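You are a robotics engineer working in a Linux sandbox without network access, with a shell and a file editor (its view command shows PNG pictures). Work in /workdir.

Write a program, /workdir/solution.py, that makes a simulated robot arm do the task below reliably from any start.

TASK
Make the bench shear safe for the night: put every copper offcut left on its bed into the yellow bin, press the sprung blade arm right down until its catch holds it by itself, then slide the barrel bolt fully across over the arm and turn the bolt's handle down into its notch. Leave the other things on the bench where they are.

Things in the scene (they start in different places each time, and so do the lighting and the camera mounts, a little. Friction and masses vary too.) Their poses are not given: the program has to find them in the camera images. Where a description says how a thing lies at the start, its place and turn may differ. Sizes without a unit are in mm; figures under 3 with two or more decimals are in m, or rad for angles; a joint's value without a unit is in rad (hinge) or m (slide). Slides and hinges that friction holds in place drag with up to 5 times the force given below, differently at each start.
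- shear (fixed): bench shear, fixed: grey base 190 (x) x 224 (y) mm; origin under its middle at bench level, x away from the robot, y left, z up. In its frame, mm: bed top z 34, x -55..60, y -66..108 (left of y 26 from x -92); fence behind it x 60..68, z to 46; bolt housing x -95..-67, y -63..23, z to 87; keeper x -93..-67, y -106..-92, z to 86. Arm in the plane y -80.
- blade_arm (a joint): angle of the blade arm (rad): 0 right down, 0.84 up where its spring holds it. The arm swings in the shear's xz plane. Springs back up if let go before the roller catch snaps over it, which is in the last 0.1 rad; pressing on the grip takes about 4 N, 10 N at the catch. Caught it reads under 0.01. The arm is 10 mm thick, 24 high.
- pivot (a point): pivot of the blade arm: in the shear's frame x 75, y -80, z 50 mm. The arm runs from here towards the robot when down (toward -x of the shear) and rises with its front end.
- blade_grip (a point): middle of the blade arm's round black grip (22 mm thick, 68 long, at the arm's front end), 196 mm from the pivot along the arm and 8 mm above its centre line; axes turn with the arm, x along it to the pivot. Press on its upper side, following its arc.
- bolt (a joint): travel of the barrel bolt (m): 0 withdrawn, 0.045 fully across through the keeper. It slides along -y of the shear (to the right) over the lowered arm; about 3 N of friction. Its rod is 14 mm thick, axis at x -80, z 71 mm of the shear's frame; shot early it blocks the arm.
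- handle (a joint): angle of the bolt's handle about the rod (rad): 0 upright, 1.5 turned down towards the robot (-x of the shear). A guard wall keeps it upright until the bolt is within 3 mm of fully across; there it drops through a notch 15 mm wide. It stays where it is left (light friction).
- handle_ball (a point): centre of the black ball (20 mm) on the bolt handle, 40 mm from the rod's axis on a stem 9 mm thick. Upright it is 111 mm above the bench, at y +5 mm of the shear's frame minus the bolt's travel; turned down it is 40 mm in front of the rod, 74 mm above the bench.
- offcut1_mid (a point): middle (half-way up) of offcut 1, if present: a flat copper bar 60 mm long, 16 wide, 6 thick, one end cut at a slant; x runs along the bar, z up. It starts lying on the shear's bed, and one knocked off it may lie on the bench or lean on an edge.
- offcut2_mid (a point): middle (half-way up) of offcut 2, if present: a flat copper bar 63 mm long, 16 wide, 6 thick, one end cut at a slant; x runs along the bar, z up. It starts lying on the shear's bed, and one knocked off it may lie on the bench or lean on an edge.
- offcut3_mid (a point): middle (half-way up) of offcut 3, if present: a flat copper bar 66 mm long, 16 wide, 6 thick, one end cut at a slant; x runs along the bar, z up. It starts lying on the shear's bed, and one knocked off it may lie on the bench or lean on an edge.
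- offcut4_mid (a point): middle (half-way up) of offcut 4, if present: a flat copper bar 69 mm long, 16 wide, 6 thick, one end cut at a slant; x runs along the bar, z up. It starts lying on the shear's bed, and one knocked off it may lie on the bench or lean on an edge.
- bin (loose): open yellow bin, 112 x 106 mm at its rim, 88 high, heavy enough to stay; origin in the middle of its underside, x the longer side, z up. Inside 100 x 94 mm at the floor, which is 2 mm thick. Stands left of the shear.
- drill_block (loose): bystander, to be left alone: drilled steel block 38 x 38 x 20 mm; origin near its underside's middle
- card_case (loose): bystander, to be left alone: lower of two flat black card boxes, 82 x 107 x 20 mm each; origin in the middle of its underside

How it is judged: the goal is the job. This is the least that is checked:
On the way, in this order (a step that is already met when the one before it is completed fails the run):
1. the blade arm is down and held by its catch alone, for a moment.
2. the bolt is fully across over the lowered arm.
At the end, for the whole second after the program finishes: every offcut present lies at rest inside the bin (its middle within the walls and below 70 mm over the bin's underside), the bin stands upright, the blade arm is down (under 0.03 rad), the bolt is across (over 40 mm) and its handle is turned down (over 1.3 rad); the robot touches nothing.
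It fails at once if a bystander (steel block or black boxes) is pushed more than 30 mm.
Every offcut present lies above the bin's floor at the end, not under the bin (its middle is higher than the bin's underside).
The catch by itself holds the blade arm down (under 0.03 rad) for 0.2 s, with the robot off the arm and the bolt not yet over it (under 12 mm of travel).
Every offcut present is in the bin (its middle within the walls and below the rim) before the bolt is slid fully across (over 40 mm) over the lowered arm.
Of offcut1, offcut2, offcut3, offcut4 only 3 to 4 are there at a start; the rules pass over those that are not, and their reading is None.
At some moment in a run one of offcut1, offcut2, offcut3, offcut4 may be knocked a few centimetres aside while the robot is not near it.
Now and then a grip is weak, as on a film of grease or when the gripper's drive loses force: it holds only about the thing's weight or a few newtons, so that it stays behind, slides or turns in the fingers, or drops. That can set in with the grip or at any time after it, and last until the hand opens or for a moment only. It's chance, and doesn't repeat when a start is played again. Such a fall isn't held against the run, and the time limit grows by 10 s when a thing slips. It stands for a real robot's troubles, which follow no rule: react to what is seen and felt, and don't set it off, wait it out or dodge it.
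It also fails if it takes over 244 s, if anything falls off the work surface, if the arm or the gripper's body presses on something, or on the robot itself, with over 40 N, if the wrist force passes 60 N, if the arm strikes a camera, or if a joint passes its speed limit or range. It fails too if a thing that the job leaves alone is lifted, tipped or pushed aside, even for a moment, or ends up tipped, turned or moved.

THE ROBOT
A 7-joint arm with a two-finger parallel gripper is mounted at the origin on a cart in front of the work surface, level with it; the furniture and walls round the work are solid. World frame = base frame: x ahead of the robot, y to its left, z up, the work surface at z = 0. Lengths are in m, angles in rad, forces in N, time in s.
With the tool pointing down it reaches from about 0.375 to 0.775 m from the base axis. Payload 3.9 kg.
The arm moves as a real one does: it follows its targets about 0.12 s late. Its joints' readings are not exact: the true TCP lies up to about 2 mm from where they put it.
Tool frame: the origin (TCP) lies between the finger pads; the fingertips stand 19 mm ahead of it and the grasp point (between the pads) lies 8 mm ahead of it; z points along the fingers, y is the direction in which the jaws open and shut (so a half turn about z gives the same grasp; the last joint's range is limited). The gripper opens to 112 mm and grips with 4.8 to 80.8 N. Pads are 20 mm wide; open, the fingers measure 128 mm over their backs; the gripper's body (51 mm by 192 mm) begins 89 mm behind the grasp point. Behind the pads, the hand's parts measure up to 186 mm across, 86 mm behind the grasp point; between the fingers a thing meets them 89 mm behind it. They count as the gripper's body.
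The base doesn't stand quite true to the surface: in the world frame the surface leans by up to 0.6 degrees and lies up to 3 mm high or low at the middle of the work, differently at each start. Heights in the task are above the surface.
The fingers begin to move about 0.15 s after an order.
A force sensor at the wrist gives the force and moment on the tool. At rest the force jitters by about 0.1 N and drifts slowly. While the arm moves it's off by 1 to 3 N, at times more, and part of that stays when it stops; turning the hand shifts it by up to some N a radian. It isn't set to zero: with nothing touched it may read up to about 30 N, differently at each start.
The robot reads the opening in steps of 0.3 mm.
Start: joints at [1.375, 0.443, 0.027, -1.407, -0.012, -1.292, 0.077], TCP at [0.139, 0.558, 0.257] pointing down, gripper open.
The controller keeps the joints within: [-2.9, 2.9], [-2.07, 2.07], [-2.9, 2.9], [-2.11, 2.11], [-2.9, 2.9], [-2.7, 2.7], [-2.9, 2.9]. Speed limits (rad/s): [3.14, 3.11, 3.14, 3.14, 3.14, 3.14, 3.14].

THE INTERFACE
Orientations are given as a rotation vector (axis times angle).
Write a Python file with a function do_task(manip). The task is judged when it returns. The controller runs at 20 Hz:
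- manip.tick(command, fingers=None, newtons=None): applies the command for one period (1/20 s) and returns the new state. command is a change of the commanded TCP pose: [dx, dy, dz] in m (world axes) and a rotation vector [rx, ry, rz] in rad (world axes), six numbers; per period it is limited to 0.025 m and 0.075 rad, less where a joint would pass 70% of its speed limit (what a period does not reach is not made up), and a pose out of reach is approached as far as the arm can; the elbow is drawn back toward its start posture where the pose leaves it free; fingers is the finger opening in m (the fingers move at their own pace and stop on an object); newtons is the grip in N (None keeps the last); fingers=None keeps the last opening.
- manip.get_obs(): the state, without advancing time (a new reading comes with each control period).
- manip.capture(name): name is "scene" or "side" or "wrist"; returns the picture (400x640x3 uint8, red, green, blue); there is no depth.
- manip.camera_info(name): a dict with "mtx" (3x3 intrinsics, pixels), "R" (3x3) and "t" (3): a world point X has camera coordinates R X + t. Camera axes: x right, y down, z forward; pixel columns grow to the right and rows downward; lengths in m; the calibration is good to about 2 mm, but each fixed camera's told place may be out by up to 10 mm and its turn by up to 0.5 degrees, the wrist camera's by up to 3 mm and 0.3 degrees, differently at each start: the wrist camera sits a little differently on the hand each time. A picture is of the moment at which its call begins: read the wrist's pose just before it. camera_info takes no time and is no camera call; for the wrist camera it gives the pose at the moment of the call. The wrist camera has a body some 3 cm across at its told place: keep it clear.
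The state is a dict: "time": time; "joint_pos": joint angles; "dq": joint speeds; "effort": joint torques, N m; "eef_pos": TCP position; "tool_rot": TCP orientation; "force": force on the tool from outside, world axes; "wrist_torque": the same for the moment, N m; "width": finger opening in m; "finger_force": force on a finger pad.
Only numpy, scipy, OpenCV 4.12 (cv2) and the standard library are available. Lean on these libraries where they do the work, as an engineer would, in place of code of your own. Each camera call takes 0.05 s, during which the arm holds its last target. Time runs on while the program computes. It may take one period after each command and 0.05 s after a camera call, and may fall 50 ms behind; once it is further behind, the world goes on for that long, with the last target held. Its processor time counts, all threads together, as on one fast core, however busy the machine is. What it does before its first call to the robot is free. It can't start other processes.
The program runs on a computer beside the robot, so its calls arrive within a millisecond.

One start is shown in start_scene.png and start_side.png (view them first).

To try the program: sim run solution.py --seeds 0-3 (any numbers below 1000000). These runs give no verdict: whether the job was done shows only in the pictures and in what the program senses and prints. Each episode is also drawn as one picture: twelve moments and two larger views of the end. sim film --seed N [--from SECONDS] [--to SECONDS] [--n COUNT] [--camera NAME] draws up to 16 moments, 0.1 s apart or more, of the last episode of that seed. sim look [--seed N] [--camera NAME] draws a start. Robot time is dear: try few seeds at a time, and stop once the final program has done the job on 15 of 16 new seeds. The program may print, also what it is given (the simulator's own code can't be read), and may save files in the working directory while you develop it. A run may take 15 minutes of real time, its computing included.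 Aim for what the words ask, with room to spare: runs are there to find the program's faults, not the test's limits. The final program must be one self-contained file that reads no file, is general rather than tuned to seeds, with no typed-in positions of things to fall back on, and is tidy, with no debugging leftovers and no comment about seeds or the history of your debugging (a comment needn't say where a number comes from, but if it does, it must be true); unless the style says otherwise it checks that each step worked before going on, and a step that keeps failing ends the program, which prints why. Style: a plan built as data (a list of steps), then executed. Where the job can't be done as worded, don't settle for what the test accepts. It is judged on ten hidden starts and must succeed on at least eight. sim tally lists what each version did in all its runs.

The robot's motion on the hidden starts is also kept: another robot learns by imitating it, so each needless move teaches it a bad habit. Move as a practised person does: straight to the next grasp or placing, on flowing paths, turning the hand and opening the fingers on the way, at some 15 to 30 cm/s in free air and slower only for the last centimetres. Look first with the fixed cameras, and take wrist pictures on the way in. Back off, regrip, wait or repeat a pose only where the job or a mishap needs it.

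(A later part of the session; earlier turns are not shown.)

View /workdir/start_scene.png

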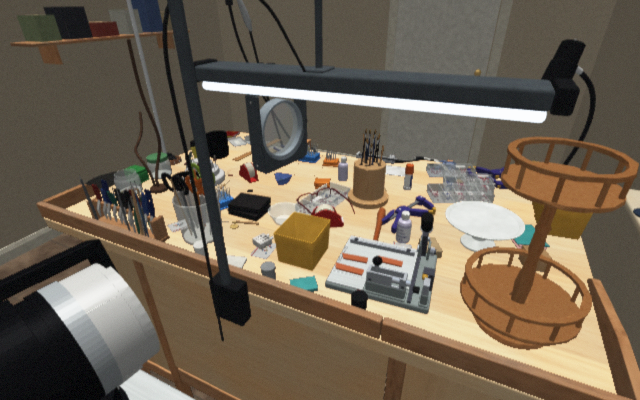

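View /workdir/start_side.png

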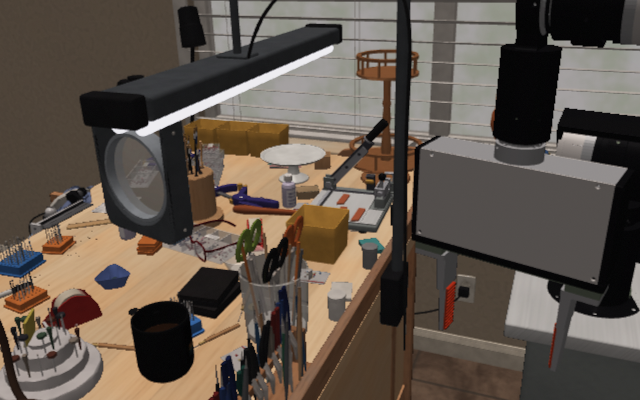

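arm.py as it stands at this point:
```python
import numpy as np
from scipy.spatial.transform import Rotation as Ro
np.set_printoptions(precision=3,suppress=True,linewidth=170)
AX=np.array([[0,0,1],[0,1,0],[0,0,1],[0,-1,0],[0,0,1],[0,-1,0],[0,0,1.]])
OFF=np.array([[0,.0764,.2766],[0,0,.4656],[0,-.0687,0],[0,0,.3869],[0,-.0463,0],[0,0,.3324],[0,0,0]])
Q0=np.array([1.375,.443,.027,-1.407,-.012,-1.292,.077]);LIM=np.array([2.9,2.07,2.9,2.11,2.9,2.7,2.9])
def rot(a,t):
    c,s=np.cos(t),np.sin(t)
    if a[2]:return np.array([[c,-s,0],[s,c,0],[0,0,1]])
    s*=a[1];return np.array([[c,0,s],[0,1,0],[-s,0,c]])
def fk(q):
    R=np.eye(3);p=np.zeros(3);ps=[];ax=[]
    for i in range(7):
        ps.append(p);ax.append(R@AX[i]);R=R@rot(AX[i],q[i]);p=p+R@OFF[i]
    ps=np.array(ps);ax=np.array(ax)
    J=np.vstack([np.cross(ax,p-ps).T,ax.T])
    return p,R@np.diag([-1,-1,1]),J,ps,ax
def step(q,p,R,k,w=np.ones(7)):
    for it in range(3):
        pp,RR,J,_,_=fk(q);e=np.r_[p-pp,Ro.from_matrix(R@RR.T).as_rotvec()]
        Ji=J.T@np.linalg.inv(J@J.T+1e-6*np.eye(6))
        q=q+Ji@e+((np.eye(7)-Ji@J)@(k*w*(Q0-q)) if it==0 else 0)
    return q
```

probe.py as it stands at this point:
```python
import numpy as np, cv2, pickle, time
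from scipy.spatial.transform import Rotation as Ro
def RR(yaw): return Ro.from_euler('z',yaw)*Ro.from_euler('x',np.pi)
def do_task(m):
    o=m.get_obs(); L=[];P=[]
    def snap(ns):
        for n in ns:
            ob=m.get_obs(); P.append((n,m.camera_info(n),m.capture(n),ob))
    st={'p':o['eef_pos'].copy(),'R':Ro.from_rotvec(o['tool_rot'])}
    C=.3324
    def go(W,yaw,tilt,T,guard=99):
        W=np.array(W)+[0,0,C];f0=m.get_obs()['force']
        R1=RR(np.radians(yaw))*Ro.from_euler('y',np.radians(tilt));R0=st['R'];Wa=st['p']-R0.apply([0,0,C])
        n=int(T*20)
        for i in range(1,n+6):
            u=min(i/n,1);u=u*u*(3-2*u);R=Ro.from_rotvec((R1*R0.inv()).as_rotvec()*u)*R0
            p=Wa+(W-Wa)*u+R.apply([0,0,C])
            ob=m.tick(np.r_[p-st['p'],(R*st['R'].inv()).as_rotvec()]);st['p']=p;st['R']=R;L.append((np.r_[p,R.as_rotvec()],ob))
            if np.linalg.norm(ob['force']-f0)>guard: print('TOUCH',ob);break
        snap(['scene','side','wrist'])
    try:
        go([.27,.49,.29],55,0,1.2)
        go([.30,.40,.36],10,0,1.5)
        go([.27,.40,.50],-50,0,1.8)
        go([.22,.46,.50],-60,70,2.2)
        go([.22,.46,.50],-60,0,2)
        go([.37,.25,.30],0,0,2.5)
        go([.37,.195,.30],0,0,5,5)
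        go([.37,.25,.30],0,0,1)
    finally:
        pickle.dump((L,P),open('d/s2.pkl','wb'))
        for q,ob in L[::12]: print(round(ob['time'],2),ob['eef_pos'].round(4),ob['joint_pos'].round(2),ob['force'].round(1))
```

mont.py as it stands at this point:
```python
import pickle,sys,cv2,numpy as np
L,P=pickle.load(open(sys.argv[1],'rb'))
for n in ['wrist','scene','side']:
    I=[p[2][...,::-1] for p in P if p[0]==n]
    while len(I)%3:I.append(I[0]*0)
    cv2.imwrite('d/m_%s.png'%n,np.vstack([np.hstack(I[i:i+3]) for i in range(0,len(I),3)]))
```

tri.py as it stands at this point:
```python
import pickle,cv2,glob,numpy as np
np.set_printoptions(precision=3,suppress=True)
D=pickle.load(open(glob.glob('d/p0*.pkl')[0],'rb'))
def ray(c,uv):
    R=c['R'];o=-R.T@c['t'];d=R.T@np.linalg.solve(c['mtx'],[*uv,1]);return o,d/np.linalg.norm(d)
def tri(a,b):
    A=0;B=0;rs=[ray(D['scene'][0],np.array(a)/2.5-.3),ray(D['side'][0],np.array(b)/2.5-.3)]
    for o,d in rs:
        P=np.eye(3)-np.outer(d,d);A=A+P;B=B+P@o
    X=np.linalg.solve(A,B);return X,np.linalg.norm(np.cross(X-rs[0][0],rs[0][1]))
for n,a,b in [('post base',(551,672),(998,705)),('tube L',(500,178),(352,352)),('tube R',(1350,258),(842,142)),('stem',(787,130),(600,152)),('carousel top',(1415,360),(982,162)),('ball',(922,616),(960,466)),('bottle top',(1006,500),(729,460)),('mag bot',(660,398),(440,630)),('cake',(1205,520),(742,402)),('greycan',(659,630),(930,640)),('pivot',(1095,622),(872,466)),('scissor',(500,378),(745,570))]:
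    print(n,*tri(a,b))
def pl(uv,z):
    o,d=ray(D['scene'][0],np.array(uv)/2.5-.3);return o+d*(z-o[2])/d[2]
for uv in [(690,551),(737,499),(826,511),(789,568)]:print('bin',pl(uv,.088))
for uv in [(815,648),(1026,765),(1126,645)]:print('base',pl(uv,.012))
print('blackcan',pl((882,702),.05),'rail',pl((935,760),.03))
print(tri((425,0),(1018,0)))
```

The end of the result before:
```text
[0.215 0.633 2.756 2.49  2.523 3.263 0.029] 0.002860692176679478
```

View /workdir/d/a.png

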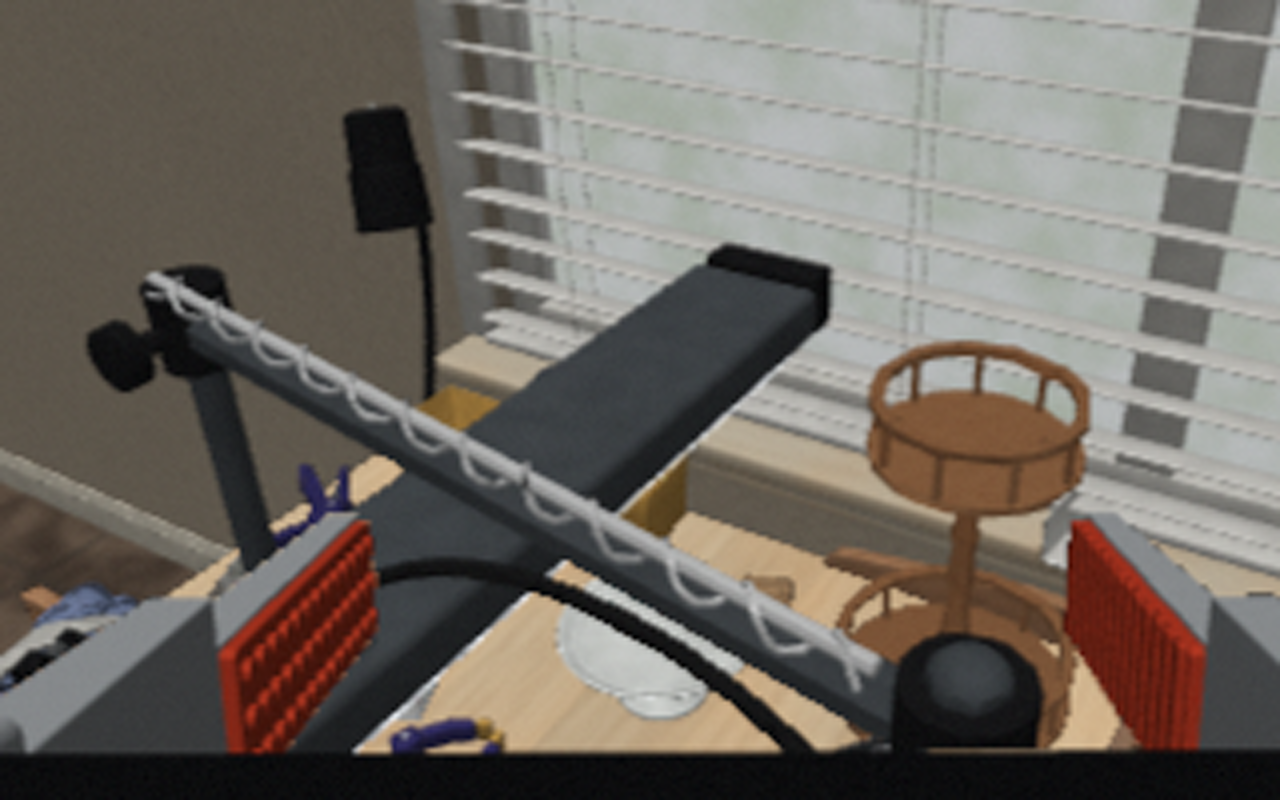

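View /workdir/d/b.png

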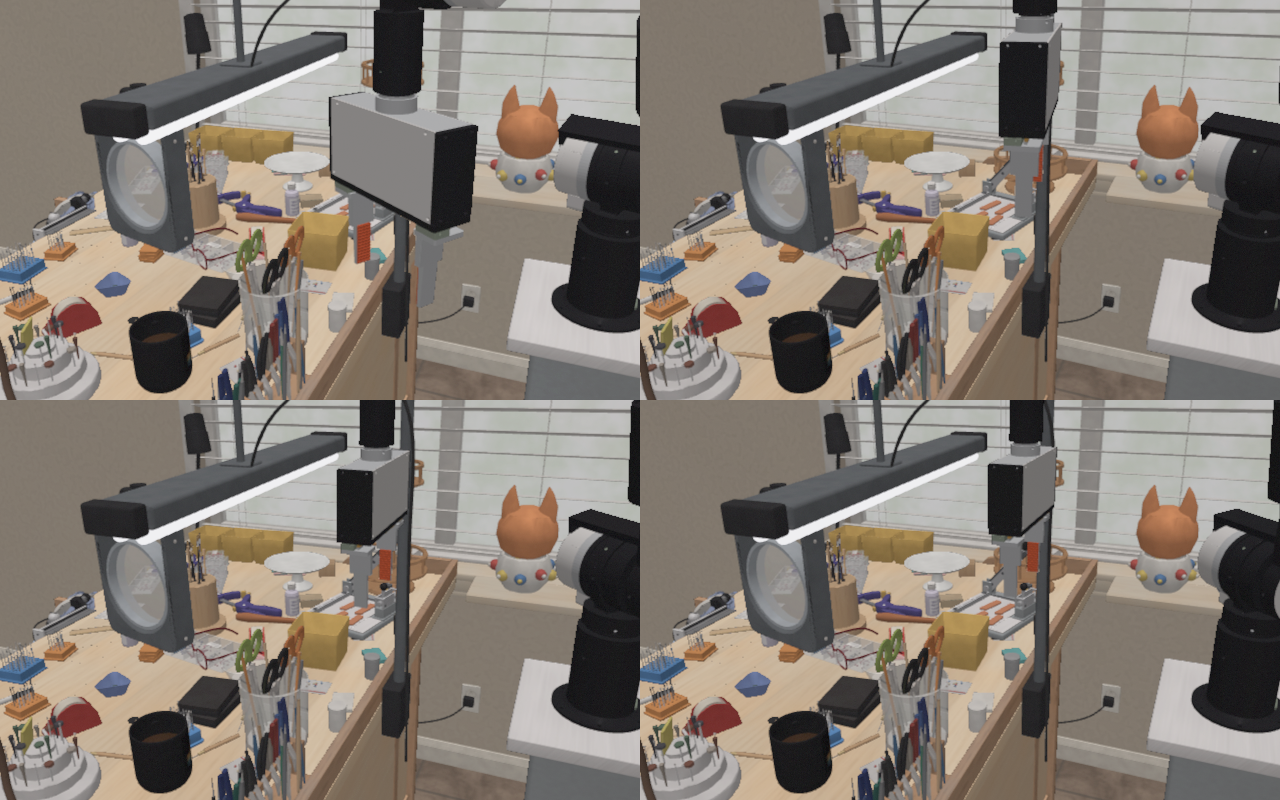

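```bash
cd /workdir; cat > t2.py <<'E'
from tri import *
print('----')
P=pickle.load(open('d/s2.pkl','rb'))[1]
W=[p for p in P if p[0]=='wrist']
c=W[3][1]
def px(u,v):return (130+u/4-.4,100+v/4-.4)
def vert(c,uv,xy):
    o,d=ray(c,uv);t=(np.array(xy)-o[:2])@d[:2]/(d[:2]@d[:2]);return o+t*d,t
print('cap',vert(c,px(968,680),(.37,.09)),'diam',150/4/306*vert(c,px(968,680),(.37,.09))[1])
print('stemtop',vert(c,px(185,278),(.728,.03)),vert(c,px(205,365),(.728,.03)))
def t2(c1,a,c2,b):
    A=0;B=0;rs=[ray(c1,a),ray(c2,b)]
    for o,d in rs:
        P=np.eye(3)-np.outer(d,d);A=A+P;B=B+P@o
    X=np.linalg.solve(A,B);return X,np.linalg.norm(np.cross(X-rs[0][0],rs[0][1]))
sd=D['side'][0];sc=D['scene'][0]
print('bar end near top',t2(c,px(828,270),sd,(867/2.5,86/2.5)),'far',t2(c,px(725,245),sd,(780/2.5,80/2.5)),'bot',t2(c,px(828,322),sd,(867/2.5,125/2.5)))
print('carousel top',t2(c,px(978,395),sd,(982/2.5,160/2.5)),220/4/306*np.linalg.norm(np.array([.558,-.48,.34])+c['R'].T@c['t']))
# post line: planes from two cameras
def plane(c,a,b):
    o,d=ray(c,a);_,e=ray(c,b);n=np.cross(d,e);return n,n@o
ps=[plane(sc,(551/2.5,672/2.5),(421/2.5,0)),plane(sd,(998/2.5,705/2.5),(1016/2.5,0)),plane(W[5][1],(412,187),(640,282))]
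for z in (0.03,.3,.66):
    A=np.array([n[:2]/np.linalg.norm(n) for n,_ in ps]);b=np.array([(d-n[2]*z)/np.linalg.norm(n) for n,d in ps]);print(z,np.linalg.lstsq(A,b,rcond=None)[:2])
for uv in [(1137,690),(1461,720),(1290,590),(1300,785)]:print('low tier',[pl(uv,z) for z in (.09,.12)])
print(t2(sc,(1298/2.5,685/2.5),sd,(977/2.5,380/2.5)))
E
python3 t2.py | sed -n '/----/,$p'
```

```text
----
cap (array([0.366, 0.089, 0.624]), np.float64(0.31435726481137416)) diam 0.03852417460923703
stemtop (array([0.728, 0.03 , 0.624]), np.float64(0.5532510889092312)) (array([0.729, 0.031, 0.583]), np.float64(0.5703486785471079))
bar end near top (array([ 0.706, -0.526,  0.401]), np.float64(0.0026998277173987386)) far (array([ 0.808, -0.525,  0.403]), np.float64(0.0005035583610702902)) bot (array([ 0.701, -0.515,  0.36 ]), np.float64(0.0012961601670540845))
carousel top (array([ 0.566, -0.517,  0.328]), np.float64(0.0005135939445509921)) 0.17392672373112458
0.03 (array([0.363, 0.101]), array([0.]))
0.3 (array([0.368, 0.094]), array([0.]))
0.66 (array([0.375, 0.085]), array([0.]))
low tier [array([ 0.497, -0.369,  0.09 ]), array([ 0.462, -0.369,  0.12 ])]
low tier [array([ 0.56 , -0.583,  0.09 ]), array([ 0.521, -0.569,  0.12 ])]
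low tier [array([ 0.681, -0.471,  0.09 ]), array([ 0.634, -0.464,  0.12 ])]
low tier [array([ 0.448, -0.48 ,  0.09 ]), array([ 0.416, -0.473,  0.12 ])]
(array([ 0.553, -0.479,  0.087]), np.float64(0.0013480916335256148))
```

```bash
cd /workdir; cat > clear.py <<'E'
from arm import *
from scipy.interpolate import CubicSpline
KW=np.array([0,.02,.028,.025,.025,.03,0])
def seg(a,b,n):return np.linspace(a,b,n)
LAMP=[(seg([.363,.101,0],[.372,.087,.6],40),.013),(seg([.37,.088,.57],[.37,.088,.61],3),.021),(seg([.37,.088,.6],[.728,.03,.6],25),.018),(seg([.35,.105,.1],[.35,.10,.5],20),.005)]
BAR=[(seg([.705,-.52,.385],[.705,.42,.385],60),.025),(seg([.728,.03,.4],[.728,.03,.6],10),.012)]
t=np.linspace(0,6.28,30)
CAR=[(np.c_[.56+.075*np.cos(t),-.5+.075*np.sin(t),0*t+.31],.03)]
def body(q):
    p,R,J,ps,ax=fk(q)
    el=ps[3];wr=ps[5]
    B={'fore':(seg(el,ps[4],12),.052),'elb':(seg(ps[2],el+ax[3]*.08,4),.068),'wmot':(seg(wr,wr-ax[5]*.10,5),.048),'hand':(seg(wr,p-R[:,2]*.2,5),.035),
       'body':(np.array([p+R@[0,y,z] for y in np.linspace(-.08,.08,5) for z in(-.1,-.14,-.18)]),.034),'cam':(np.array([p+R@[.066,.003,-.172]]),.022),'fing':(np.array([p+R@[0,y,z] for y in(-.02,.02) for z in(0,-.05)]),.02)}
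    return B,ps
def cl(q):
    B,ps=body(q);out={}
    for nm,O in(('lamp',LAMP),('bar',BAR),('car',CAR)):
        out[nm]=min((np.linalg.norm(b[:,None]-o[None],axis=2).min()-r-s,k) for k,(b,r) in B.items() for o,s in O)
    out['screen']=(ps[2][0]+.05+max(0,ps[2][1]-.16),'elb')
    up=seg(ps[1],ps[2],10);sh=seg(ps[1],ps[1]-(ps[1]-[0,0,.2766])*2.6,5)
    out['self']=min((np.linalg.norm(B[k][0][:,None]-np.r_[up,sh][None],axis=2).min()-.07-B[k][1],k) for k in('body','cam','fing'))
    return out
def RR(yaw,tx=0,ty=0):return (Ro.from_rotvec([tx,ty,0])*Ro.from_euler('z',yaw)*Ro.from_euler('x',np.pi)).as_matrix()
def run(W,n=40,T=6):
    W=np.array(W);s=np.r_[0,np.cumsum(np.linalg.norm(np.diff(W[:,:3],axis=0),axis=1))];c=CubicSpline(s/s[-1],W,bc_type='natural')
    q=Q0.copy();o=[];U=c(np.linspace(0,1,n))
    for w in U:
        q=step(q,w[:3],RR(*w[3:]),T*20/n,KW);o.append((w,q,cl(q)))
    return o,np.linalg.norm(np.diff(U[:,:3],axis=0),axis=1).sum()
if __name__=='__main__':
    from scipy.optimize import minimize
    S=[.139,.558,.257,1.326,0,0];E=[.52,-.17,.22,1.45,0,0]
    x0=np.array([[.22,.33,.48,1.1,-.1,.1],[.23,.05,.56,.9,-.1,.4],[.36,-.13,.44,1.1,0,.2]])
    def cost(x):
        o,l=run([S,*x.reshape(-1,6),E],24)
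        c=l+.12*np.linalg.norm(np.diff([w[3:] for w,_,_ in o],axis=0),axis=1).sum()
        c+=3*np.sum(np.diff([w[:3] for w,_,_ in o],2,axis=0)**2)*10
        for w,q,d in o:
            for k,m in(('lamp',.055),('screen',.04),('self',.05),('bar',.04)):c+=300*max(0,m-d[k][0])**2
            c+=30*np.sum(np.maximum(0,abs(q)-LIM+.2)**2)+10*max(0,q[3]+.7)**2
        return c
    r=minimize(cost,x0.ravel(),method='L-BFGS-B',options={'maxiter':30,'eps':1e-4});print(r.fun,repr(r.x.reshape(-1,6)))
    o,l=run([S,*r.x.reshape(-1,6),E],30);print(l)
    for w,q,d in o:print(w,q,{k:(round(float(v[0]),3),v[1]) for k,v in d.items() if v[0]<.09})
E
time python3 clear.py
```

```text
1.3617101139638248 array([[ 0.213,  0.389,  0.433,  1.104, -0.13 ,  0.203],
       [ 0.256,  0.1  ,  0.627,  0.962, -0.103,  0.233],
       [ 0.359, -0.082,  0.441,  1.111,  0.017,  0.19 ]])
1.1927705893098899
[0.139 0.558 0.257 1.326 0.    0.   ] [ 1.376  0.443  0.027 -1.408 -0.012 -1.291  0.078] {'screen': (0.065, 'elb')}
[ 0.153  0.533  0.283  1.289 -0.025  0.038] [ 1.328  0.411  0.021 -1.385  0.024 -1.379  0.054] {'screen': (0.059, 'elb')}
[ 0.166  0.508  0.309  1.252 -0.049  0.076] [ 1.281  0.384  0.013 -1.356  0.055 -1.47   0.035] {'screen': (0.055, 'elb')}
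[ 0.179  0.482  0.336  1.215 -0.072  0.111] [ 1.234  0.359  0.005 -1.322  0.08  -1.564  0.019] {'screen': (0.052, 'elb')}
[ 0.191  0.455  0.364  1.18  -0.093  0.144] [ 1.188  0.336 -0.003 -1.286  0.099 -1.659  0.007] {'screen': (0.048, 'elb')}
[ 0.201  0.427  0.393  1.146 -0.111  0.173] [ 1.143  0.314 -0.011 -1.247  0.114 -1.755 -0.002] {'screen': (0.042, 'elb')}
[ 0.21   0.398  0.424  1.113 -0.126  0.197] [ 1.099  0.289 -0.018 -1.206  0.123 -1.849 -0.011] {'screen': (0.042, 'elb')}
[ 0.217  0.368  0.456  1.083 -0.138  0.215] [ 1.056  0.262 -0.026 -1.162  0.128 -1.944 -0.019] {'screen': (0.043, 'elb')}
[ 0.223  0.336  0.489  1.055 -0.145  0.228] [ 1.013  0.234 -0.033 -1.116  0.129 -2.037 -0.031] {'screen': (0.042, 'elb')}
[ 0.227  0.303  0.521  1.03  -0.149  0.236] [ 0.969  0.207 -0.041 -1.067  0.126 -2.126 -0.05 ] {'screen': (0.041, 'elb')}
[ 0.231  0.269  0.552  1.008 -0.149  0.241] [ 0.921  0.182 -0.05  -1.017  0.12  -2.21  -0.079] {'screen': (0.04, 'elb')}
[ 0.234  0.234  0.579  0.99  -0.146  0.242] [ 0.869  0.159 -0.06  -0.97   0.11  -2.284 -0.121] {'lamp': (0.082, 'body'), 'screen': (0.039, 'elb')}
[ 0.238  0.2    0.602  0.976 -0.14   0.241] [ 0.811  0.14  -0.073 -0.929  0.095 -2.344 -0.181] {'lamp': (0.065, 'body'), 'screen': (0.039, 'elb')}
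[ 0.243  0.166  0.618  0.967 -0.13   0.239] [ 0.748  0.122 -0.09  -0.903  0.077 -2.386 -0.26 ] {'lamp': (0.057, 'body'), 'screen': (0.039, 'elb')}
[ 0.249  0.132  0.627  0.962 -0.118  0.236] [ 0.679  0.105 -0.112 -0.896  0.057 -2.403 -0.359] {'lamp': (0.054, 'body'), 'screen': (0.04, 'elb')}
[ 0.256  0.099  0.627  0.963 -0.102  0.233] [ 0.607  0.088 -0.14  -0.916  0.037 -2.392 -0.473] {'lamp': (0.054, 'body'), 'screen': (0.04, 'elb')}
[ 0.266  0.068  0.617  0.969 -0.085  0.23 ] [ 0.534  0.073 -0.173 -0.963  0.02  -2.352 -0.596] {'lamp': (0.053, 'fing'), 'screen': (0.04, 'elb')}
[ 0.278  0.038  0.598  0.981 -0.065  0.228] [ 0.463  0.063 -0.208 -1.029  0.01  -2.288 -0.721] {'lamp': (0.053, 'fing'), 'screen': (0.042, 'elb')}
[ 0.291  0.009  0.573  0.998 -0.045  0.224] [ 0.394  0.061 -0.241 -1.103  0.005 -2.208 -0.844] {'lamp': (0.056, 'body'), 'screen': (0.047, 'elb')}
[ 0.306 -0.017  0.542  1.02  -0.026  0.22 ] [ 0.326  0.07  -0.27  -1.178  0.006 -2.117 -0.963] {'lamp': (0.059, 'cam'), 'screen': (0.056, 'elb')}
[ 0.323 -0.042  0.508  1.047 -0.008  0.212] [ 0.26   0.09  -0.291 -1.248  0.012 -2.019 -1.075] {'lamp': (0.054, 'cam'), 'screen': (0.071, 'elb')}
[ 0.342 -0.064  0.473  1.078  0.007  0.202] [ 0.196  0.119 -0.302 -1.31   0.022 -1.919 -1.181] {'lamp': (0.056, 'cam'), 'screen': (0.089, 'elb')}
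[ 0.361 -0.084  0.437  1.114  0.018  0.188] [ 0.136  0.155 -0.303 -1.362  0.033 -1.82  -1.277] {'lamp': (0.067, 'cam')}
[ 0.382 -0.101  0.403  1.155  0.024  0.17 ] [ 0.081  0.194 -0.294 -1.403  0.044 -1.724 -1.364] {'lamp': (0.085, 'cam')}
[ 0.403 -0.116  0.371  1.198  0.027  0.147] [ 0.031  0.234 -0.277 -1.436  0.054 -1.63  -1.442] {'lamp': (0.072, 'wmot')}
[ 0.426 -0.129  0.339  1.245  0.025  0.122] [-0.012  0.275 -0.255 -1.462  0.062 -1.537 -1.513] {'lamp': (0.062, 'wmot')}
[ 0.449 -0.141  0.309  1.294  0.021  0.094] [-0.051  0.317 -0.229 -1.483  0.067 -1.446 -1.578] {'lamp': (0.057, 'wmot')}
[ 0.472 -0.151  0.279  1.345  0.015  0.063] [-0.085  0.359 -0.202 -1.499  0.07  -1.355 -1.639] {'lamp': (0.057, 'wmot'), 'bar': (0.09, 'body')}
[ 0.496 -0.161  0.249  1.397  0.008  0.032] [-0.116  0.403 -0.173 -1.512  0.07  -1.266 -1.697] {'lamp': (0.063, 'wmot'), 'bar': (0.067, 'body')}
[ 0.52 -0.17  0.22  1.45  0.    0.  ] [-0.145  0.449 -0.145 -1.519  0.068 -1.178 -1.752] {'lamp': (0.074, 'wmot'), 'bar': (0.048, 'body')}

real	0m32.080s
user	0m40.567s
sys	0m0.072s
```

```bash
cd /workdir; cat > c2.py <<'E'
from clear import *
def settle(p,R):
    q=np.array([-.145,.449,-.145,-1.519,.068,-1.178,-1.752]);p0,R0=fk(q)[:2];rv=Ro.from_matrix(R@R0.T).as_rotvec()
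    for u in np.linspace(0,1,20):q=step(q,p0+(p-p0)*u,Ro.from_rotvec(rv*u).as_matrix()@R0,2,KW)
    return q
if __name__=='__main__':
  for x,y in((.58,0),(.54,.04),(.62,.03),(.55,-.1),(.6,-.1)):
    for z in(.09,.13):
      for tx in(0,.25,.4):
        q=settle(np.array([x,y,z]),RR(1.57,tx,0));print(x,y,z,tx,q,{k:(round(float(v[0]),3),v[1]) for k,v in cl(q).items() if v[0]<.12})
E
python3 c2.py
cat > probe.py <<'E'
import numpy as np, cv2, pickle, time
from scipy.spatial.transform import Rotation as Ro
from scipy.interpolate import CubicSpline
def RR(yaw,tx=0,ty=0):return Ro.from_rotvec([tx,ty,0])*Ro.from_euler('z',yaw)*Ro.from_euler('x',np.pi)
def do_task(m):
    o=m.get_obs(); L=[];P=[]
    def snap(ns):
        for n in ns:
            ob=m.get_obs(); P.append((n,m.camera_info(n),m.capture(n),ob))
    snap(['scene','side','wrist'])
    st={'w':np.r_[o['eef_pos'],1.326,0,0],'R':Ro.from_rotvec(o['tool_rot'])}
    def go(pts,T,f=None,sn=()):
        W=np.array([st['w']]+pts)
        s=np.r_[0,np.cumsum(np.linalg.norm(np.diff(W[:,:3],axis=0),axis=1)+1e-6)];c=CubicSpline(s/s[-1],W,bc_type='natural')
        n=int(T*20)
        for i in range(1,n+7):
            u=min(i/n,1);q=c(u*u*(3-2*u));R=RR(*q[3:])
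            ob=m.tick(np.r_[q[:3]-st['w'][:3],(R*st['R'].inv()).as_rotvec()],f);st['w']=q;st['R']=R;L.append((q,ob))
            if n-i in sn: snap(['wrist'])
            if np.linalg.norm(ob['force']-o['force'])>15: raise RuntimeError('force %s'%ob)
        snap(['scene','side','wrist'])
    try:
        go([[ 0.213,  0.389,  0.433,  1.104, -0.13 ,  0.203],[ 0.256,  0.1  ,  0.627,  0.962, -0.103,  0.233],[ 0.359, -0.082,  0.441,  1.111,  0.017,  0.19 ],[.52,-.17,.22,1.45,0,0]],6,None,(40,30,20))
        go([[.545,-.17,.14,1.35,0,0]],1,.032)
        go([[.56,-.14,.09,1.35,0,0]],1,.032)
        go([[.56,-.11,.14,1.35,0.1,0],[.57,-.03,.14,1.5,.35,0]],1.5,.0)
    finally:
        pickle.dump((L,P),open('d/s3.pkl','wb'))
        for q,ob in L[::10]: print(round(ob['time'],2),q.round(3),ob['eef_pos'].round(4),ob['joint_pos'].round(2),ob['force'].round(1))
E
sim run probe.py --seeds 0;python3 mont.py d/s3.pkl
```

View /workdir/d/m_wrist.png

View /workdir/d/m_scene.png

View /workdir/d/m_side.png

```text
0.58 0 0.09 0 [ 0.079  0.623 -0.019 -1.595  0.014 -0.924 -1.515] {'lamp': (-0.019, 'fore'), 'bar': (0.056, 'fore')}
0.58 0 0.09 0.25 [-0.135  0.626  0.087 -1.575  0.241 -0.973 -1.774] {'lamp': (0.022, 'elb'), 'bar': (0.044, 'wmot')}
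0.58 0 0.09 0.4 [-0.255  0.653  0.144 -1.554  0.363 -1.028 -1.911] {'lamp': (0.032, 'elb'), 'bar': (0.03, 'wmot')}
0.58 0 0.13 0 [ 0.076  0.573 -0.015 -1.559  0.009 -1.009 -1.511] {'lamp': (-0.019, 'fore'), 'bar': (0.029, 'body')}
0.58 0 0.13 0.25 [-0.131  0.578  0.081 -1.54   0.237 -1.054 -1.753] {'lamp': (0.041, 'elb'), 'bar': (0.033, 'body')}
0.58 0 0.13 0.4 [-0.248  0.603  0.133 -1.521  0.361 -1.105 -1.883] {'lamp': (0.044, 'elb'), 'bar': (0.041, 'body')}
0.54 0.04 0.09 0 [ 0.168  0.561 -0.032 -1.712  0.022 -0.869 -1.444] {'lamp': (-0.048, 'fore'), 'bar': (0.084, 'body')}
0.54 0.04 0.09 0.25 [-0.061  0.555  0.072 -1.707  0.272 -0.899 -1.742] {'lamp': (0.02, 'fore'), 'bar': (0.084, 'wmot')}
0.54 0.04 0.09 0.4 [-0.192  0.579  0.128 -1.695  0.409 -0.947 -1.906] {'lamp': (0.046, 'elb'), 'bar': (0.068, 'wmot')}
0.54 0.04 0.13 0 [ 0.164  0.506 -0.027 -1.676  0.016 -0.959 -1.438] {'lamp': (-0.046, 'fore'), 'bar': (0.054, 'body')}
0.54 0.04 0.13 0.25 [-0.055  0.502  0.064 -1.672  0.264 -0.984 -1.718] {'lamp': (0.017, 'fore'), 'bar': (0.058, 'body')}
0.54 0.04 0.13 0.4 [-0.182  0.524  0.114 -1.662  0.402 -1.029 -1.873] {'lamp': (0.056, 'fore'), 'bar': (0.064, 'body')}
0.62 0.03 0.09 0 [ 0.107  0.69   0.005 -1.465 -0.004 -0.987 -1.456] {'lamp': (-0.032, 'fore'), 'bar': (0.02, 'wmot')}
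0.62 0.03 0.09 0.25 [-0.092  0.686  0.109 -1.459  0.214 -1.012 -1.693] {'lamp': (-0.005, 'elb'), 'bar': (0.011, 'fore')}
0.62 0.03 0.09 0.4 [-0.207  0.707  0.167 -1.447  0.336 -1.052 -1.823] {'lamp': (0.008, 'elb'), 'bar': (0.002, 'fore')}
0.62 0.03 0.13 0 [ 0.104  0.644  0.011 -1.429 -0.008 -1.069 -1.454] {'lamp': (-0.033, 'fore'), 'bar': (0.017, 'body')}
0.62 0.03 0.13 0.25 [-0.09   0.64   0.106 -1.424  0.211 -1.09  -1.674] {'lamp': (0.013, 'elb'), 'bar': (0.022, 'body')}
0.62 0.03 0.13 0.4 [-0.202  0.66   0.16  -1.414  0.335 -1.126 -1.796] {'lamp': (0.019, 'elb'), 'bar': (0.024, 'fore')}
0.55 -0.1 0.09 0 [-0.083  0.592 -0.041 -1.656  0.029 -0.895 -1.705] {'lamp': (0.033, 'elb'), 'bar': (0.074, 'wmot')}
0.55 -0.1 0.09 0.25 [-0.3    0.619  0.066 -1.592  0.242 -1.007 -1.953] {'lamp': (0.049, 'elb'), 'bar': (0.055, 'wmot')}
0.55 -0.1 0.09 0.4 [-0.415  0.659  0.121 -1.546  0.346 -1.093 -2.068] {'lamp': (0.069, 'elb'), 'bar': (0.044, 'wmot')}
0.55 -0.1 0.13 0 [-0.083  0.54  -0.04  -1.62   0.025 -0.982 -1.701] {'lamp': (0.044, 'fore'), 'bar': (0.047, 'body')}
0.55 -0.1 0.13 0.25 [-0.295  0.57   0.058 -1.556  0.238 -1.09  -1.933] {'lamp': (0.062, 'elb'), 'bar': (0.051, 'body')}
0.55 -0.1 0.13 0.4 [-0.408  0.61   0.11  -1.514  0.345 -1.171 -2.042] {'lamp': (0.074, 'elb'), 'bar': (0.058, 'body')}
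0.6 -0.1 0.09 0 [-0.093  0.671 -0.014 -1.503  0.01  -0.968 -1.679] {'lamp': (0.001, 'elb'), 'bar': (0.028, 'wmot')}
0.6 -0.1 0.09 0.25 [-0.294  0.697  0.095 -1.441  0.209 -1.071 -1.896] {'lamp': (0.032, 'elb'), 'bar': (0.016, 'wmot')}
0.6 -0.1 0.09 0.4 [-0.401  0.735  0.152 -1.396  0.309 -1.151 -1.998] {'lamp': (0.061, 'elb'), 'bar': (0.006, 'wmot')}
0.6 -0.1 0.13 0 [-0.095  0.625 -0.011 -1.467  0.007 -1.051 -1.677] {'lamp': (0.02, 'elb'), 'bar': (0.02, 'body')}
0.6 -0.1 0.13 0.25 [-0.291  0.652  0.091 -1.405  0.207 -1.149 -1.878] {'lamp': (0.04, 'elb'), 'bar': (0.026, 'body')}
0.6 -0.1 0.13 0.4 [-0.397  0.69   0.146 -1.363  0.31  -1.224 -1.974] {'lamp': (0.061, 'elb'), 'bar': (0.033, 'fore')}
seed 0: stopped at 3.88 s: the arm or the gripper's body pressed on something with over 40 N (arm wrist1 on fixture_mount_c0) (3.88 s)
  peaks (forces smoothed over 0.04 s; joint_speed as a share of its limit): {'wrist_N': 5.25, 'joint_speed': 0.28}
  printed:
    0.2 [ 0.139  0.557  0.257  1.326 -0.     0.   ] [0.1392 0.5575 0.2568] [ 1.37  0.44  0.03 -1.41 -0.01 -1.29  0.08] [ 2.4  4.9 -8.3]
    0.7 [ 0.149  0.54   0.275  1.3   -0.017  0.026] [0.1437 0.5467 0.2682] [ 1.36  0.43  0.03 -1.4   0.   -1.33  0.07] [ 1.8  5.1 -8.4]
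    1.2 [ 0.171  0.498  0.319  1.239 -0.057  0.089] [0.1654 0.5096 0.3076] [ 1.28  0.38  0.02 -1.36  0.05 -1.46  0.04] [ 3.   5.6 -8.7]
    1.7 [ 0.2    0.432  0.387  1.152 -0.108  0.168] [0.1935 0.4494 0.3704] [ 1.18  0.33 -0.   -1.28  0.1  -1.68  0.  ] [ 2.6  5.2 -8.6]
    2.2 [ 0.223  0.341  0.484  1.059 -0.144  0.227] [0.2188 0.3638 0.4603] [ 1.05  0.26 -0.03 -1.16  0.13 -1.96 -0.02] [ 1.8  4.8 -8.4]
    2.7 [ 0.236  0.225  0.586  0.986 -0.145  0.242] [0.2319 0.2538 0.5658] [ 0.9   0.17 -0.06 -0.99  0.12 -2.25 -0.1 ] [ 2.6  5.7 -8.9]
    3.2 [ 0.255  0.104  0.627  0.962 -0.105  0.233] [0.2487 0.1323 0.6276] [ 0.69  0.11 -0.13 -0.89  0.07 -2.4  -0.37] [ 2.2  4.5 -8.4]
    3.7 [ 0.298 -0.003  0.56   1.007 -0.036  0.223] [0.2849 0.0212 0.5859] [ 0.44  0.06 -0.25 -1.06  0.02 -2.25 -0.8 ] [ 2.5  4.3 -7.6]
seed 0 drawn, picture: /workdir/pics/film_5_0.png
1 run
```

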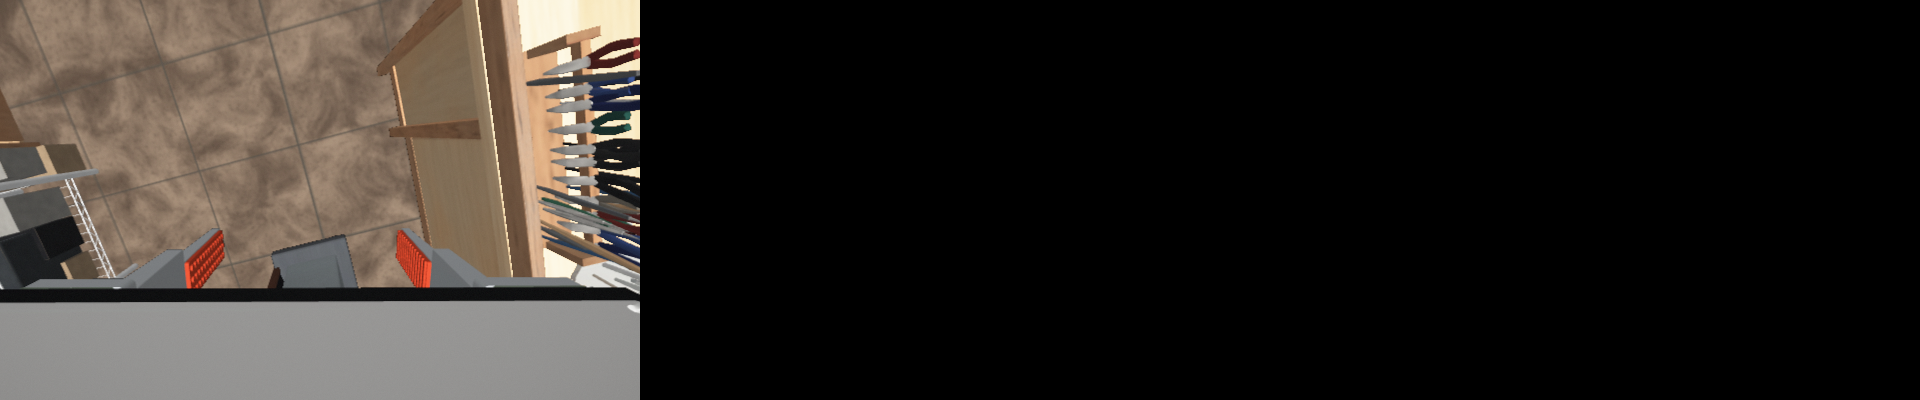

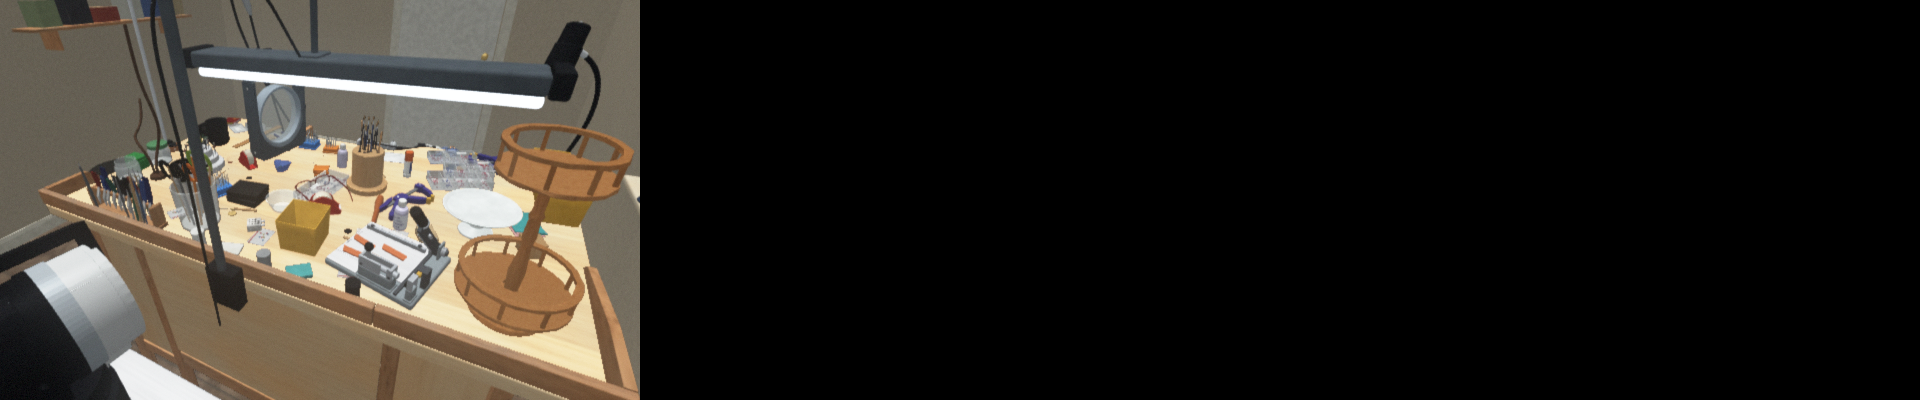

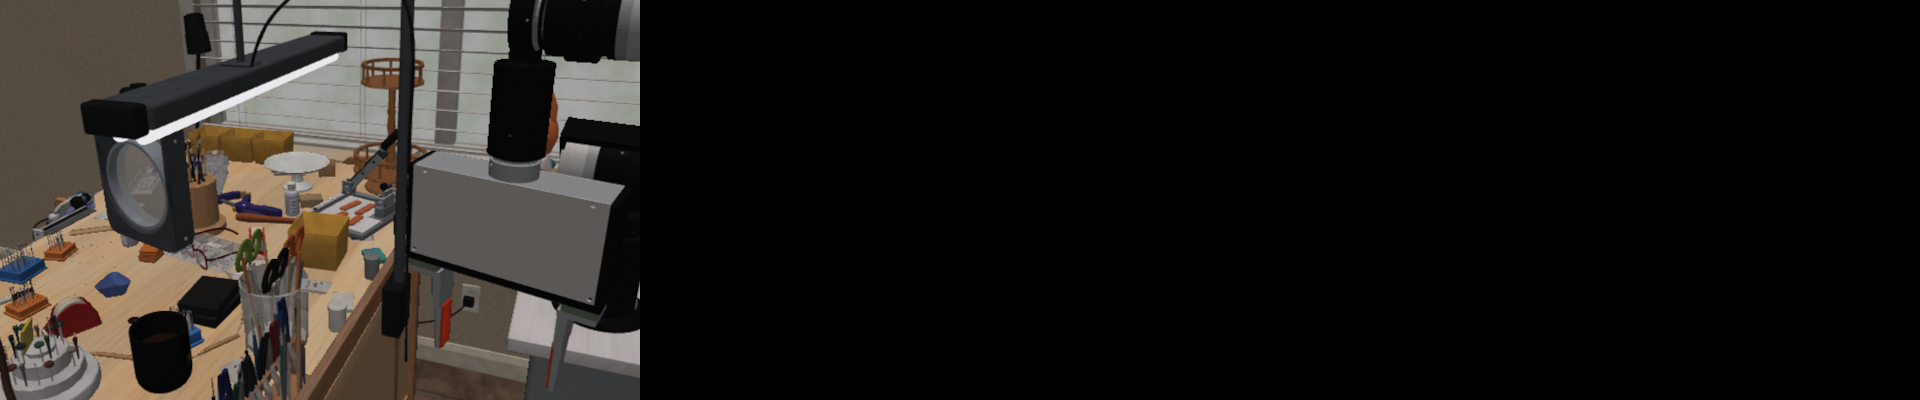

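```bash
cd /workdir; python3 -c "
from arm import *
import pickle
L=pickle.load(open('d/s3.pkl','rb'))[0]
for c,o in L[-3:]:
  p,R,J,ps,ax=fk(o['joint_pos']);print(o['time'],ps[2:],ax[5],o['effort'])
P=pickle.load(open('d/s2.pkl','rb'))[1]
c=[p for p in P if p[0]=='wrist'][3][1]
print(-c['R'].T@c['t'],c['R'].T@np.linalg.solve(c['mtx'],[371,3,1]))
"
cat > probe2.py <<'E'
import numpy as np, cv2, pickle, time
from scipy.spatial.transform import Rotation as Ro
def RR(yaw): return Ro.from_euler('z',yaw)*Ro.from_euler('x',np.pi)
def do_task(m):
    o=m.get_obs(); L=[];P=[]
    def snap(ns):
        for n in ns:
            ob=m.get_obs(); P.append((n,m.camera_info(n),m.capture(n),ob))
    st={'p':o['eef_pos'].copy(),'R':Ro.from_rotvec(o['tool_rot'])}
    C=.3324
    def go(W,yaw,tilt,T,guard=99):
        W=np.array(W)+[0,0,C];f0=m.get_obs()['force']
        R1=RR(np.radians(yaw))*Ro.from_euler('y',np.radians(tilt));R0=st['R'];Wa=st['p']-R0.apply([0,0,C])
        n=int(T*20)
        for i in range(1,n+6):
            u=min(i/n,1);u=u*u*(3-2*u);R=Ro.from_rotvec((R1*R0.inv()).as_rotvec()*u)*R0
            p=Wa+(W-Wa)*u+R.apply([0,0,C])
            ob=m.tick(np.r_[p-st['p'],(R*st['R'].inv()).as_rotvec()]);st['p']=p;st['R']=R;L.append((np.r_[p,R.as_rotvec()],ob))
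        snap(['wrist'])
    try:
        go([.2,.53,.32],-35,0,2.2)
        go([.2,.53,.36],-55,90,2.2)
        go([.2,.53,.36],-50,115,1)
        go([.2,.53,.36],-75,110,1)
        go([.25,.50,.34],-35,110,1.5)
    finally:
        pickle.dump((L,P),open('d/s4.pkl','wb'))
        for q,ob in L[::12]: print(round(ob['time'],2),ob['eef_pos'].round(4),ob['joint_pos'].round(2),ob['force'].round(1))
E
sim run probe2.py --seeds 0;python3 mont.py d/s4.pkl
```

View /workdir/d/m_wrist.png

```text
3.75 [[-0.004  0.082  0.741]
 [ 0.007  0.014  0.742]
 [ 0.356  0.069  0.9  ]
 [ 0.363  0.024  0.9  ]
 [ 0.29   0.011  0.576]] [ 0.156 -0.988  0.002] [-13.416 -15.792  -6.816   3.578  -2.528   1.172  -0.67 ]
3.8 [[-0.002  0.082  0.741]
 [ 0.006  0.014  0.742]
 [ 0.361  0.057  0.891]
 [ 0.366  0.011  0.891]
 [ 0.295  0.002  0.567]] [ 0.121 -0.993  0.003] [-13.337  -2.47   -6.653   3.93   -2.423   1.202  -0.651]
3.85 [[ 0.     0.082  0.741]
 [ 0.006  0.014  0.742]
 [ 0.366  0.046  0.882]
 [ 0.37  -0.001  0.882]
 [ 0.299 -0.008  0.557]] [ 0.087 -0.996  0.004] [-13.302   9.456  -6.24    3.905  -1.905   1.32   -0.655]
[0.301 0.307 0.841] [ 0.444 -1.124  0.022]
seed 0: ran (10.7 s)
  peaks (forces smoothed over 0.04 s; joint_speed as a share of its limit): {'wrist_N': 0.76, 'joint_speed': 0.37}
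  printed:
    0.05 [0.1392 0.5575 0.2568] [ 1.37  0.44  0.03 -1.41 -0.01 -1.29  0.08] [ 2.5  4.9 -8.2]
    0.65 [0.1499 0.5531 0.2662] [ 1.39  0.44 -0.02 -1.39  0.01 -1.31  0.33] [ 2.4  5.6 -8.3]
    1.25 [0.1726 0.5426 0.2935] [ 1.43  0.44 -0.14 -1.33  0.06 -1.37  0.97] [ 2.6  4.6 -8.2]
    1.85 [0.1944 0.5326 0.3162] [ 1.44  0.45 -0.23 -1.27  0.1  -1.42  1.6 ] [ 3.4  4.1 -8.5]
    2.45 [0.1994 0.531  0.3205] [ 1.42  0.45 -0.22 -1.26  0.1  -1.44  1.82] [ 2.8  4.3 -8.4]
    3.1 [0.2471 0.4834 0.3337] [ 1.41  0.45 -0.22 -1.27 -0.08 -1.52  1.87] [ 3.5  5.2 -8.1]
    3.7 [0.3539 0.3537 0.4374] [ 1.47  0.47 -0.35 -1.27 -0.54 -1.75  1.88] [ 2.9  3.4 -7.7]
    4.3 [0.3972 0.2669 0.6156] [ 1.53  0.51 -0.52 -1.26 -1.03 -1.91  1.77] [ 2.9  3.8 -6.9]
    4.9 [0.3908 0.2561 0.6928] [ 1.57  0.55 -0.62 -1.24 -1.21 -1.93  1.7 ] [ 2.6  4.3 -7.7]
    5.55 [0.3968 0.2687 0.7517] [ 1.59  0.57 -0.71 -1.24 -1.36 -1.87  1.64] [ 2.4  4.6 -6.7]
    6.15 [0.3937 0.2992 0.833 ] [ 1.62  0.61 -0.82 -1.23 -1.56 -1.75  1.59] [ 2.4  4.6 -7.6]
    6.8 [0.3602 0.2705 0.825 ] [ 1.64  0.64 -0.89 -1.22 -1.49 -1.85  1.54] [ 2.4  4.2 -7.8]
    7.4 [0.2824 0.2294 0.8072] [ 1.68  0.68 -0.97 -1.22 -1.39 -2.08  1.44] [ 2.2  4.5 -7.3]
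    8.05 [0.3111 0.2375 0.8058] [ 1.67  0.69 -0.98 -1.22 -1.37 -1.99  1.49] [ 1.6  5.1 -8.3]
    8.65 [0.4413 0.2837 0.7928] [ 1.61  0.65 -0.91 -1.27 -1.42 -1.62  1.68] [ 2.4  2.8 -8.5]
    9.25 [0.5044 0.3234 0.7864] [ 1.56  0.63 -0.87 -1.29 -1.49 -1.4   1.79] [ 2.3  4.5 -7.5]
seed 0 drawn, picture: /workdir/pics/film_6_0.png
1 run
Traceback (most recent call last):
  File "/workdir/mont.py", line 6, in <module>
    cv2.imwrite('d/m_%s.png'%n,np.vstack([np.hstack(I[i:i+3]) for i in range(0,len(I),3)]))
                               ~~~~~~~~~^^^^^^^^^^^^^^^^^^^^^^^^^^^^^^^^^^^^^^^^^^^^^^^^^^
ValueError: need at least one array to concatenate
```

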